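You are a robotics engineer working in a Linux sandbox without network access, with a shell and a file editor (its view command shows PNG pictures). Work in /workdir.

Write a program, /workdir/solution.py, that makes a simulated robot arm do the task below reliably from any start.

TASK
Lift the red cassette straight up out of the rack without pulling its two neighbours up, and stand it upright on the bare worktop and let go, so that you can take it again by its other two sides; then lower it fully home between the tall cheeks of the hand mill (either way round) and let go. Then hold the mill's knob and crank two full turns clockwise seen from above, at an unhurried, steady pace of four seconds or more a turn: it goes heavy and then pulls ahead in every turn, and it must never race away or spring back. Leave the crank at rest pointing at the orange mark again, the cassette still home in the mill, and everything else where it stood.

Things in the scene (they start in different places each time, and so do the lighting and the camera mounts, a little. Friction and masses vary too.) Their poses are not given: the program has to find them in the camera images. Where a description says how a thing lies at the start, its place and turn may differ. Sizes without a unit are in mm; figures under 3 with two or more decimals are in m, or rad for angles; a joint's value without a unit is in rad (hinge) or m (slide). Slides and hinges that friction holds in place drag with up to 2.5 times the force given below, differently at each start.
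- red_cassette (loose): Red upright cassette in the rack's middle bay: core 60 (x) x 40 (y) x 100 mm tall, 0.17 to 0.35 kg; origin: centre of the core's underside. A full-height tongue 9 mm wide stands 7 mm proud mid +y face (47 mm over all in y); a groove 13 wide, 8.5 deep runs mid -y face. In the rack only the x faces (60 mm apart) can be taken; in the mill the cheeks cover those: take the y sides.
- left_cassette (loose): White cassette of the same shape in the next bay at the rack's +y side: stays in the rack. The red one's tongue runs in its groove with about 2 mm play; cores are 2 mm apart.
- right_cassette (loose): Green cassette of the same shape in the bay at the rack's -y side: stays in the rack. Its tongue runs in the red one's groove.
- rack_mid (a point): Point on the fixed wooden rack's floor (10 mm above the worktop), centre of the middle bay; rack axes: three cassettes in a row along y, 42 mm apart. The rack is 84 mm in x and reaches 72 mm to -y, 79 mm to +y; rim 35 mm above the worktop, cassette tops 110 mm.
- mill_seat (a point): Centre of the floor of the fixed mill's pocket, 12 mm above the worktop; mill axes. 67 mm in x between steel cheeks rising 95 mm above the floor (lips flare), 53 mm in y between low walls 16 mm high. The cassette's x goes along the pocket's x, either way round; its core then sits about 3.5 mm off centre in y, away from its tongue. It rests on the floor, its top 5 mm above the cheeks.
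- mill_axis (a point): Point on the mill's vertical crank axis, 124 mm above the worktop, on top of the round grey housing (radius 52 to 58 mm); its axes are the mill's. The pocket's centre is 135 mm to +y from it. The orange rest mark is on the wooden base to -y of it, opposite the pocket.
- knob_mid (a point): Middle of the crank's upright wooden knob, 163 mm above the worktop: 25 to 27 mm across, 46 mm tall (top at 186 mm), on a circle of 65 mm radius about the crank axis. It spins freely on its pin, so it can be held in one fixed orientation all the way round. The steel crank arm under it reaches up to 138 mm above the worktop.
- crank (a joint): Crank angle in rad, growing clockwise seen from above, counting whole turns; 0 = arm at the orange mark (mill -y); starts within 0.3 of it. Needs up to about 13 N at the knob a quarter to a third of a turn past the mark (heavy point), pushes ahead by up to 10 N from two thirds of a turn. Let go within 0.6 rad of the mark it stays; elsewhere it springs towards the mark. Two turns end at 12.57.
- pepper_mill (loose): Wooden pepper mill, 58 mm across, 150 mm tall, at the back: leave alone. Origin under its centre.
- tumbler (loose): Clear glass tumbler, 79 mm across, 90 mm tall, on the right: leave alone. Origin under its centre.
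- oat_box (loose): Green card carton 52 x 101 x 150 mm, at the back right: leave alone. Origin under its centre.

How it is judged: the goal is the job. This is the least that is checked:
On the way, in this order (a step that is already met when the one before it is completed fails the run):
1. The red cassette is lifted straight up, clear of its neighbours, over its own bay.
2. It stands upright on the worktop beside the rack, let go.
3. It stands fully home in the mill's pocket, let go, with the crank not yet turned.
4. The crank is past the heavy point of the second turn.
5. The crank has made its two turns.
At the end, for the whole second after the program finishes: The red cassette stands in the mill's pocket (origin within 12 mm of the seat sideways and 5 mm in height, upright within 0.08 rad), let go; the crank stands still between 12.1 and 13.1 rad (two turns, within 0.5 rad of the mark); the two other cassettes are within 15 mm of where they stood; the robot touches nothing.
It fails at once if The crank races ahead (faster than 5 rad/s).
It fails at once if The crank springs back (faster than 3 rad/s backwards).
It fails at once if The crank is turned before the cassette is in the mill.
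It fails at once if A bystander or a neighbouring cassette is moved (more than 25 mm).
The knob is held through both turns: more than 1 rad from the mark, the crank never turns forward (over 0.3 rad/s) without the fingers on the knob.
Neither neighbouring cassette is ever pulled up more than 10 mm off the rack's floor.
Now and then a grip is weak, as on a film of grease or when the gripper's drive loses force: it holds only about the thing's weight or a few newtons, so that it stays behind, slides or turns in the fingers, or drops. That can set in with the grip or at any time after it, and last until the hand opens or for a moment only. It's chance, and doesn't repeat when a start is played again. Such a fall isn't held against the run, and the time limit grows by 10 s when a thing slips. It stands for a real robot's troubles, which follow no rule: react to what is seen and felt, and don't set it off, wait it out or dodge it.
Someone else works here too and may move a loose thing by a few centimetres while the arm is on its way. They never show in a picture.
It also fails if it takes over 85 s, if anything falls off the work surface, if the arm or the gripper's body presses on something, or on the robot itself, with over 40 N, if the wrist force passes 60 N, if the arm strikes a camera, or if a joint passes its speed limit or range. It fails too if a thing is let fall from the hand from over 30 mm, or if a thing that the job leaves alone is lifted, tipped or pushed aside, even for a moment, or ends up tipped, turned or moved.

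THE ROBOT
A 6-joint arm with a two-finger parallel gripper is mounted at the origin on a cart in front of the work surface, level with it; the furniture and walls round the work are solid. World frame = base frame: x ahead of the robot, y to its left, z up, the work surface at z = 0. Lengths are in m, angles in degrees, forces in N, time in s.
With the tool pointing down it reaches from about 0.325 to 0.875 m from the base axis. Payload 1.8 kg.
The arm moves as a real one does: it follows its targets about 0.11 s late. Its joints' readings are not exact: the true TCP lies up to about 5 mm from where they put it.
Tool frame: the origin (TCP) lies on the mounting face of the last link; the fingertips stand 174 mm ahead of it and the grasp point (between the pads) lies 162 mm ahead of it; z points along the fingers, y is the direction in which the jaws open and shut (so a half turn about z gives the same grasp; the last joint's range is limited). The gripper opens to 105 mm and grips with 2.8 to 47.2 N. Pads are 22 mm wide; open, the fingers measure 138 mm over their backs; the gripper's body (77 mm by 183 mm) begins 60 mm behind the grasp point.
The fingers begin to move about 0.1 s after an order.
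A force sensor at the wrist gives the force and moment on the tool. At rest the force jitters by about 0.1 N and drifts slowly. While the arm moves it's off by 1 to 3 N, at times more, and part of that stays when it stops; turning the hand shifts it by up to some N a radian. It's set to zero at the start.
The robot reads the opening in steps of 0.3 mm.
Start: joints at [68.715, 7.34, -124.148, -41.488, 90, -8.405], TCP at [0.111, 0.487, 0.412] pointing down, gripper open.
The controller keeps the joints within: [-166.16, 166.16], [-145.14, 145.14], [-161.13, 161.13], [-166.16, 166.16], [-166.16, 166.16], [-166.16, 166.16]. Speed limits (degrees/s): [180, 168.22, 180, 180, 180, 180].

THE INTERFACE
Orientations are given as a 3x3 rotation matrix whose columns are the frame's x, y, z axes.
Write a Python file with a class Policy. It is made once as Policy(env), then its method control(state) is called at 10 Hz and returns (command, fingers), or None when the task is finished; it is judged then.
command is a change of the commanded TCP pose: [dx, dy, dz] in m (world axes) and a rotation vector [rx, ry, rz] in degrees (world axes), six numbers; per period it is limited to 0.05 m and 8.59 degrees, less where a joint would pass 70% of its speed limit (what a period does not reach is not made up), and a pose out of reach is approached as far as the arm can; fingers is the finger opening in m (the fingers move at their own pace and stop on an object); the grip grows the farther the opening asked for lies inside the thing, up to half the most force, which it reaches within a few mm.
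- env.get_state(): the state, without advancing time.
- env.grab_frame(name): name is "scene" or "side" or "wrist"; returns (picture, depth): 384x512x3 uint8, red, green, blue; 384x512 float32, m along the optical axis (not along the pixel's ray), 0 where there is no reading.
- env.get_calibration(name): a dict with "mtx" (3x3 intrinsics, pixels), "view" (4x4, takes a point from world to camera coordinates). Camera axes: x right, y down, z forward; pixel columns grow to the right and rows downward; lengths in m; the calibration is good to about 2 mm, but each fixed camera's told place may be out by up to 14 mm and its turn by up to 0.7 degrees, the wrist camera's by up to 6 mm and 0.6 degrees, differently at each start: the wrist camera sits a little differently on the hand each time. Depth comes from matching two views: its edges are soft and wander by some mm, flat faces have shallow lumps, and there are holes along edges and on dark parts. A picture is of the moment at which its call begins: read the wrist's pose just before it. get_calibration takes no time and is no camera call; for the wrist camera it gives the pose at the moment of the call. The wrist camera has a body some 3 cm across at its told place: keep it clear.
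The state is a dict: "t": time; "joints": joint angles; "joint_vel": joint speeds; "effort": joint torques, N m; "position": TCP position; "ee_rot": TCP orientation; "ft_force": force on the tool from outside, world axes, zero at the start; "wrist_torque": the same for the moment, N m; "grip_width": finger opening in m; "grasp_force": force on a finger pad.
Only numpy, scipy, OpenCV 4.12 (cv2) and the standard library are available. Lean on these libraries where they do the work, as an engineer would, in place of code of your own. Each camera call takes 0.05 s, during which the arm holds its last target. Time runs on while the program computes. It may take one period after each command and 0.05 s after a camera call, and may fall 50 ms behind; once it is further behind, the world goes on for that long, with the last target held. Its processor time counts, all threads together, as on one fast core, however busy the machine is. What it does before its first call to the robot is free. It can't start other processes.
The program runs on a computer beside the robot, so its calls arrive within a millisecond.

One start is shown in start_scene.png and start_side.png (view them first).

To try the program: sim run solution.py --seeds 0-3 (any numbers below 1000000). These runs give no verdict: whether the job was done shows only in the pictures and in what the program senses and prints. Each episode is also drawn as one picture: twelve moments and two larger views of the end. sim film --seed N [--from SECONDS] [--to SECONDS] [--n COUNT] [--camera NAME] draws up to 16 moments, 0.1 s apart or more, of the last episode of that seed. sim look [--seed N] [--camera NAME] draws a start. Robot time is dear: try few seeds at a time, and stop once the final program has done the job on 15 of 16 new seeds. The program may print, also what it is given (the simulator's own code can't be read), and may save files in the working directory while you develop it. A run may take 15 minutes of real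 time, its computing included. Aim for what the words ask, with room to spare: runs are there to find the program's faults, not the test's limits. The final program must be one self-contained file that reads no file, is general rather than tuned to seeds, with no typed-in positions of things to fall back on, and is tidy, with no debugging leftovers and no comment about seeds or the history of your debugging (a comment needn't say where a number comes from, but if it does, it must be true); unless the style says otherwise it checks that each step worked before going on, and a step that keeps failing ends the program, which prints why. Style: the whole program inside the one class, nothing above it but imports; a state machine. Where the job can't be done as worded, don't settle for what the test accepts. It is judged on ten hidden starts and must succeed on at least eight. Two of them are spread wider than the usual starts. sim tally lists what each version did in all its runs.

```bash
cd /workdir; ls -la; sim --help; nproc; python3 -V
```

View /workdir/start_scene.png

View /workdir/start_side.png

```text
total 588
drwxr-xr-x  3 agent agent   4096 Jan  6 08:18 .
drwxr-xr-x 23 root  root    4096 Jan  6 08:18 ..
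drwxr-xr-x  2 agent agent   4096 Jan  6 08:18 pics
-rw-r--r--  1 agent agent 284663 Jan  1  1970 start_scene.png
-rw-r--r--  1 agent agent 299613 Jan  1  1970 start_side.png
usage: sim [-h] {run,look,film,tally} ...

positional arguments:
  {run,look,film,tally}

options:
  -h, --help            show this help message and exit
4
Python 3.13.15
```

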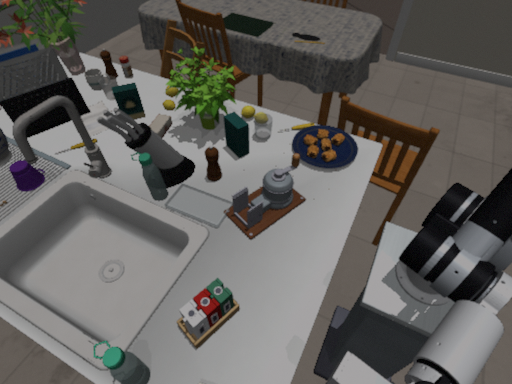

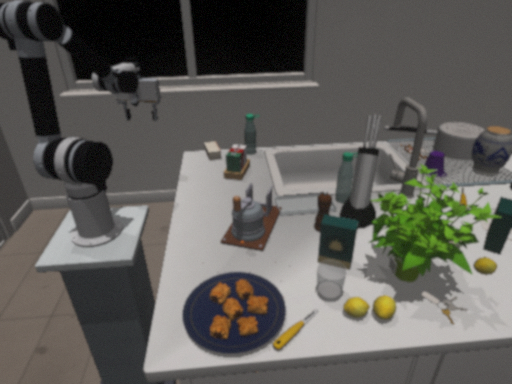

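```bash
cd /workdir; sim run --help; sim look --help; sim film --help; ls pics; python3 -c "import matplotlib; print(1)"; pip list 2>/dev/null
cat > probe.py <<'E'
import numpy as np, pickle, time
class Policy:
    def __init__(s, env):
        s.env=env
    def control(s, st):
        d={'st':st}
        for n in ['scene','side','wrist']:
            c=s.env.get_calibration(n); d[n]=(*s.env.grab_frame(n),c)
            print(n,c)
        print(st)
        pickle.dump(d,open('data/start_%d.pk'%time.time_ns(),'wb'))
        return None
E
mkdir -p data; sim run probe.py --seeds 0-3; ls data pics
```

```text
usage: sim run [-h] [--seeds SEEDS] [--film] program

positional arguments:
  program

options:
  -h, --help     show this help message and exit
  --seeds SEEDS
  --film
usage: sim look [-h] [--seed SEED] [--camera CAMERA]

options:
  -h, --help       show this help message and exit
  --seed SEED
  --camera CAMERA
usage: sim film [-h] [--seed SEED] [--from START] [--to STOP] [--n N]
                [--camera CAMERA]

options:
  -h, --help       show this help message and exit
  --seed SEED
  --from START
  --to STOP
  --n N
  --camera CAMERA
seed 0: ran (1.45 s)
  peaks (forces smoothed over 0.04 s; joint_speed as a share of its limit): {'wrist_N': 0.01, 'joint_speed': 0.0}
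  printed:
    scene {'mtx': array([[320.50441317,   0.        , 256.99345878],
           [  0.        , 320.50441317, 192.08975105],
           [  0.        ,   0.        ,   1.        ]]), 'view': array([[-0.88636586, -0.46272264, -0.01559876,  0.49581934],
           [-0.34454053,  0.68173927, -0.64538623,  0.24661075],
           [ 0.30926911, -0.56667392, -0.76369712,  0.92812053],
           [ 0.        ,  0.        ,  0.        ,  1.        ]])}
    side {'mtx': array([[365.26843188,   0.        , 256.79161019],
           [  0.        , 365.26843188, 191.119054  ],
           [  0.        ,   0.        ,   1.        ]]), 'view': array([[ 0.99272139, -0.11756559, -0.02612596, -0.55006256],
           [-0.08106265, -0.49184458, -0.86690124,  0.16307299],
           [ 0.08906784,  0.86270924, -0.49779482,  1.28950737],
           [ 0.        ,  0.        ,  0.        ,  1.        ]])}
    wrist {'mtx': array([[414.80745063,   0.        , 256.67913929],
           [  0.        , 414.80745063, 192.09288458],
           [  0.        ,   0.        ,   1.        ]]), 'view': array([[ 0.97488864, -0.22268782, -0.00150935,  0.01542114],
           [-0.21353018, -0.93667934,  0.2775548 ,  0.4430214 ],
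           [-0.06322185, -0.27026273, -0.96070862,  0.53633212],
           [ 0.        ,  0.        ,  0.        ,  1.        ]])}
    {'t': 0.0, 'joints': array([  68.71407447,    7.37993111, -124.20940181,  -41.46704701,
             90.00027954,   -8.40726358]), 'joint_vel': array([ 0.04223256, -0.01063032, -0.12196415, -0.00692647, -0.0463964 ,
            0.00656506]), 'effort': array([ 1.90332447e-02, -1.67760417e+01,  1.26263778e+01, -3.30720540e+00,
           -6.91236657e-03,  1.00927057e-02]), 'position': array([0.11137788, 0.48724255, 0.41159569]), 'ee_rot': array([[ 2.22886263e-01,  9.74844145e-01, -7.79341087e-04],
           [ 9.74842171e-01, -2.22887401e-01, -1.98691868e-03],
           [-2.11064135e-03, -3.16877678e-04, -9.99997722e-01]]), 'ft_force': array([0., 0., 0.]), 'wrist_torque': array([-4.99191770e-05, -7.02378768e-04,  4.24876221e-04]), 'grasp_force': 0.0, 'grip_width': 0.10527999999999998}
seed 1: ran (1.45 s)
  peaks (forces smoothed over 0.04 s; joint_speed as a share of its limit): {'wrist_N': 0.01, 'joint_speed': 0.0}
  printed:
    scene {'mtx': array([[320.50441317,   0.        , 256.99345878],
           [  0.        , 320.50441317, 192.08975105],
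           [  0.        ,   0.        ,   1.        ]]), 'view': array([[-0.85389628, -0.52039938, -0.00675543,  0.54175064],
           [-0.39315651,  0.65350641, -0.64680548,  0.26692242],
           [ 0.34101188, -0.54964885, -0.76262509,  0.91053539],
           [ 0.        ,  0.        ,  0.        ,  1.        ]])}
    side {'mtx': array([[365.26843188,   0.        , 256.79161019],
           [  0.        , 365.26843188, 191.119054  ],
           [  0.        ,   0.        ,   1.        ]]), 'view': array([[ 0.99467223, -0.10233869, -0.01240773, -0.56175982],
           [-0.06465792, -0.52559047, -0.84827709,  0.1282806 ],
           [ 0.08029018,  0.84455992, -0.52940725,  1.30565644],
           [ 0.        ,  0.        ,  0.        ,  1.        ]])}
    wrist {'mtx': array([[414.80745063,   0.        , 256.67913929],
           [  0.        , 414.80745063, 192.09288458],
           [  0.        ,   0.        ,   1.        ]]), 'view': array([[ 0.97488864, -0.22268782, -0.00150935,  0.01541559],
           [-0.21353018, -0.93667934,  0.2775548 ,  0.44302046],
           [-0.06322185, -0.27026273, -0.96070862,  0.53633346],
           [ 0.        ,  0.        ,  0.        ,  1.        ]])}
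    {'t': 0.0, 'joints': array([  68.71498866,    7.38076892, -124.21067673,  -41.46795698,
             90.00053779,   -8.40484549]), 'joint_vel': array([-0.0018052 ,  0.02041323, -0.11257165,  0.01692711,  0.07614695,
            0.06213061]), 'effort': array([  0.02447403, -16.80894216,  12.63879553,  -3.30347939,
             0.02081269,   0.02342115]), 'position': array([0.11136883, 0.48724156, 0.41158182]), 'ee_rot': array([[ 2.22911835e-01,  9.74838288e-01, -7.91129463e-04],
           [ 9.74836280e-01, -2.22913003e-01, -2.00485500e-03],
           [-2.13076246e-03, -3.24315794e-04, -9.99997677e-01]]), 'ft_force': array([0., 0., 0.]), 'wrist_torque': array([0.00814097, 0.005427  , 0.00306761]), 'grasp_force': 0.0, 'grip_width': 0.10527999999999998}
seed 2: ran (1.45 s)
  peaks (forces smoothed over 0.04 s; joint_speed as a share of its limit): {'wrist_N': 0.01, 'joint_speed': 0.0}
  printed:
    scene {'mtx': array([[320.50441317,   0.        , 256.99345878],
           [  0.        , 320.50441317, 192.08975105],
           [  0.        ,   0.        ,   1.        ]]), 'view': array([[-0.86225314, -0.50647228, -0.00231613,  0.50103643],
           [-0.38659919,  0.66111353, -0.6430163 ,  0.26019972],
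           [ 0.32720115, -0.5535474 , -0.76584899,  0.92431227],
           [ 0.        ,  0.        ,  0.        ,  1.        ]])}
    side {'mtx': array([[365.26843188,   0.        , 256.79161019],
           [  0.        , 365.26843188, 191.119054  ],
           [  0.        ,   0.        ,   1.        ]]), 'view': array([[ 0.99404641, -0.10845343, -0.01046836, -0.57698958],
           [-0.06242364, -0.48812559, -0.87053817,  0.18319247],
           [ 0.08930298,  0.86600881, -0.49198955,  1.29298972],
           [ 0.        ,  0.        ,  0.        ,  1.        ]])}
    wrist {'mtx': array([[414.80745063,   0.        , 256.67913929],
           [  0.        , 414.80745063, 192.09288458],
           [  0.        ,   0.        ,   1.        ]]), 'view': array([[ 0.97488864, -0.22268782, -0.00150935,  0.0154061 ],
           [-0.21353018, -0.93667934,  0.2775548 ,  0.44302011],
           [-0.06322185, -0.27026273, -0.96070862,  0.53633667],
           [ 0.        ,  0.        ,  0.        ,  1.        ]])}
    {'t': 0.0, 'joints': array([  68.71621917,    7.38080022, -124.21008876,  -41.46713226,
             89.99954317,   -8.40411207]), 'joint_vel': array([-0.0097466 , -0.01934674, -0.01769459,  0.0425542 ,  0.04528999,
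           -0.0402608 ]), 'effort': array([ 1.91233771e-02, -1.68310582e+01,  1.26253973e+01, -3.30770557e+00,
           -4.63576783e-03, -1.80161399e-02]), 'position': array([0.1113598 , 0.48724563, 0.41158317]), 'ee_rot': array([[ 2.22903372e-01,  9.74840235e-01, -7.76609205e-04],
           [ 9.74838200e-01, -2.22904513e-01, -2.01553245e-03],
           [-2.13793182e-03, -3.07799340e-04, -9.99997667e-01]]), 'ft_force': array([0., 0., 0.]), 'wrist_torque': array([-0.00012497,  0.0011827 ,  0.00089187]), 'grasp_force': 0.0, 'grip_width': 0.10527999999999998}
seed 3: ran (1.45 s)
  peaks (forces smoothed over 0.04 s; joint_speed as a share of its limit): {'wrist_N': 0.01, 'joint_speed': 0.0}
  printed:
    scene {'mtx': array([[320.50441317,   0.        , 256.99345878],
           [  0.        , 320.50441317, 192.08975105],
           [  0.        ,   0.        ,   1.        ]]), 'view': array([[-0.85124245, -0.52457506,  0.01439779,  0.51194748],
           [-0.40762044,  0.64367966, -0.64770524,  0.27890593],
           [ 0.33050245, -0.55722303, -0.76175497,  0.92933028],
           [ 0.        ,  0.        ,  0.        ,  1.        ]])}
    side {'mtx': array([[365.26843188,   0.        , 256.79161019],
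           [  0.        , 365.26843188, 191.119054  ],
           [  0.        ,   0.        ,   1.        ]]), 'view': array([[ 0.99397571, -0.10604886,  0.02767528, -0.57876679],
           [-0.03113523, -0.51532456, -0.85642933,  0.12577941],
           [ 0.10508511,  0.85040828, -0.51552195,  1.28787585],
           [ 0.        ,  0.        ,  0.        ,  1.        ]])}
    wrist {'mtx': array([[414.80745063,   0.        , 256.67913929],
           [  0.        , 414.80745063, 192.09288458],
           [  0.        ,   0.        ,   1.        ]]), 'view': array([[ 0.97488864, -0.22268782, -0.00150935,  0.01541664],
           [-0.21353018, -0.93667934,  0.2775548 ,  0.44301972],
           [-0.06322185, -0.27026273, -0.96070862,  0.53633246],
           [ 0.        ,  0.        ,  0.        ,  1.        ]])}
    {'t': 0.0, 'joints': array([  68.71533251,    7.38063572, -124.21100185,  -41.46723615,
             90.00176819,   -8.40532719]), 'joint_vel': array([-0.0202341 ,  0.04100557, -0.05122189,  0.05523081, -0.00587745,
           -0.02530598]), 'effort': array([-1.87585642e-03, -1.68682153e+01,  1.26197449e+01, -3.27955741e+00,
            7.20378690e-03, -3.54119246e-03]), 'position': array([0.11136422, 0.48724041, 0.41157789]), 'ee_rot': array([[ 2.22897779e-01,  9.74841481e-01, -8.16910052e-04],
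           [ 9.74839467e-01, -2.22899005e-01, -2.01190830e-03],
           [-2.14338010e-03, -3.47906267e-04, -9.99997642e-01]]), 'ft_force': array([0., 0., 0.]), 'wrist_torque': array([-0.00640893,  0.00100382,  0.00488569]), 'grasp_force': 0.0, 'grip_width': 0.10527999999999998}
4 run
data:
start_1799223740380058274.pk
start_1799223740506030494.pk
start_1799223740521850635.pk
start_1799223741549310150.pk

pics:
Traceback (most recent call last):
  File "<string>", line 1, in <module>
    import matplotlib; print(1)
    ^^^^^^^^^^^^^^^^^
ModuleNotFoundError: No module named 'matplotlib'
```

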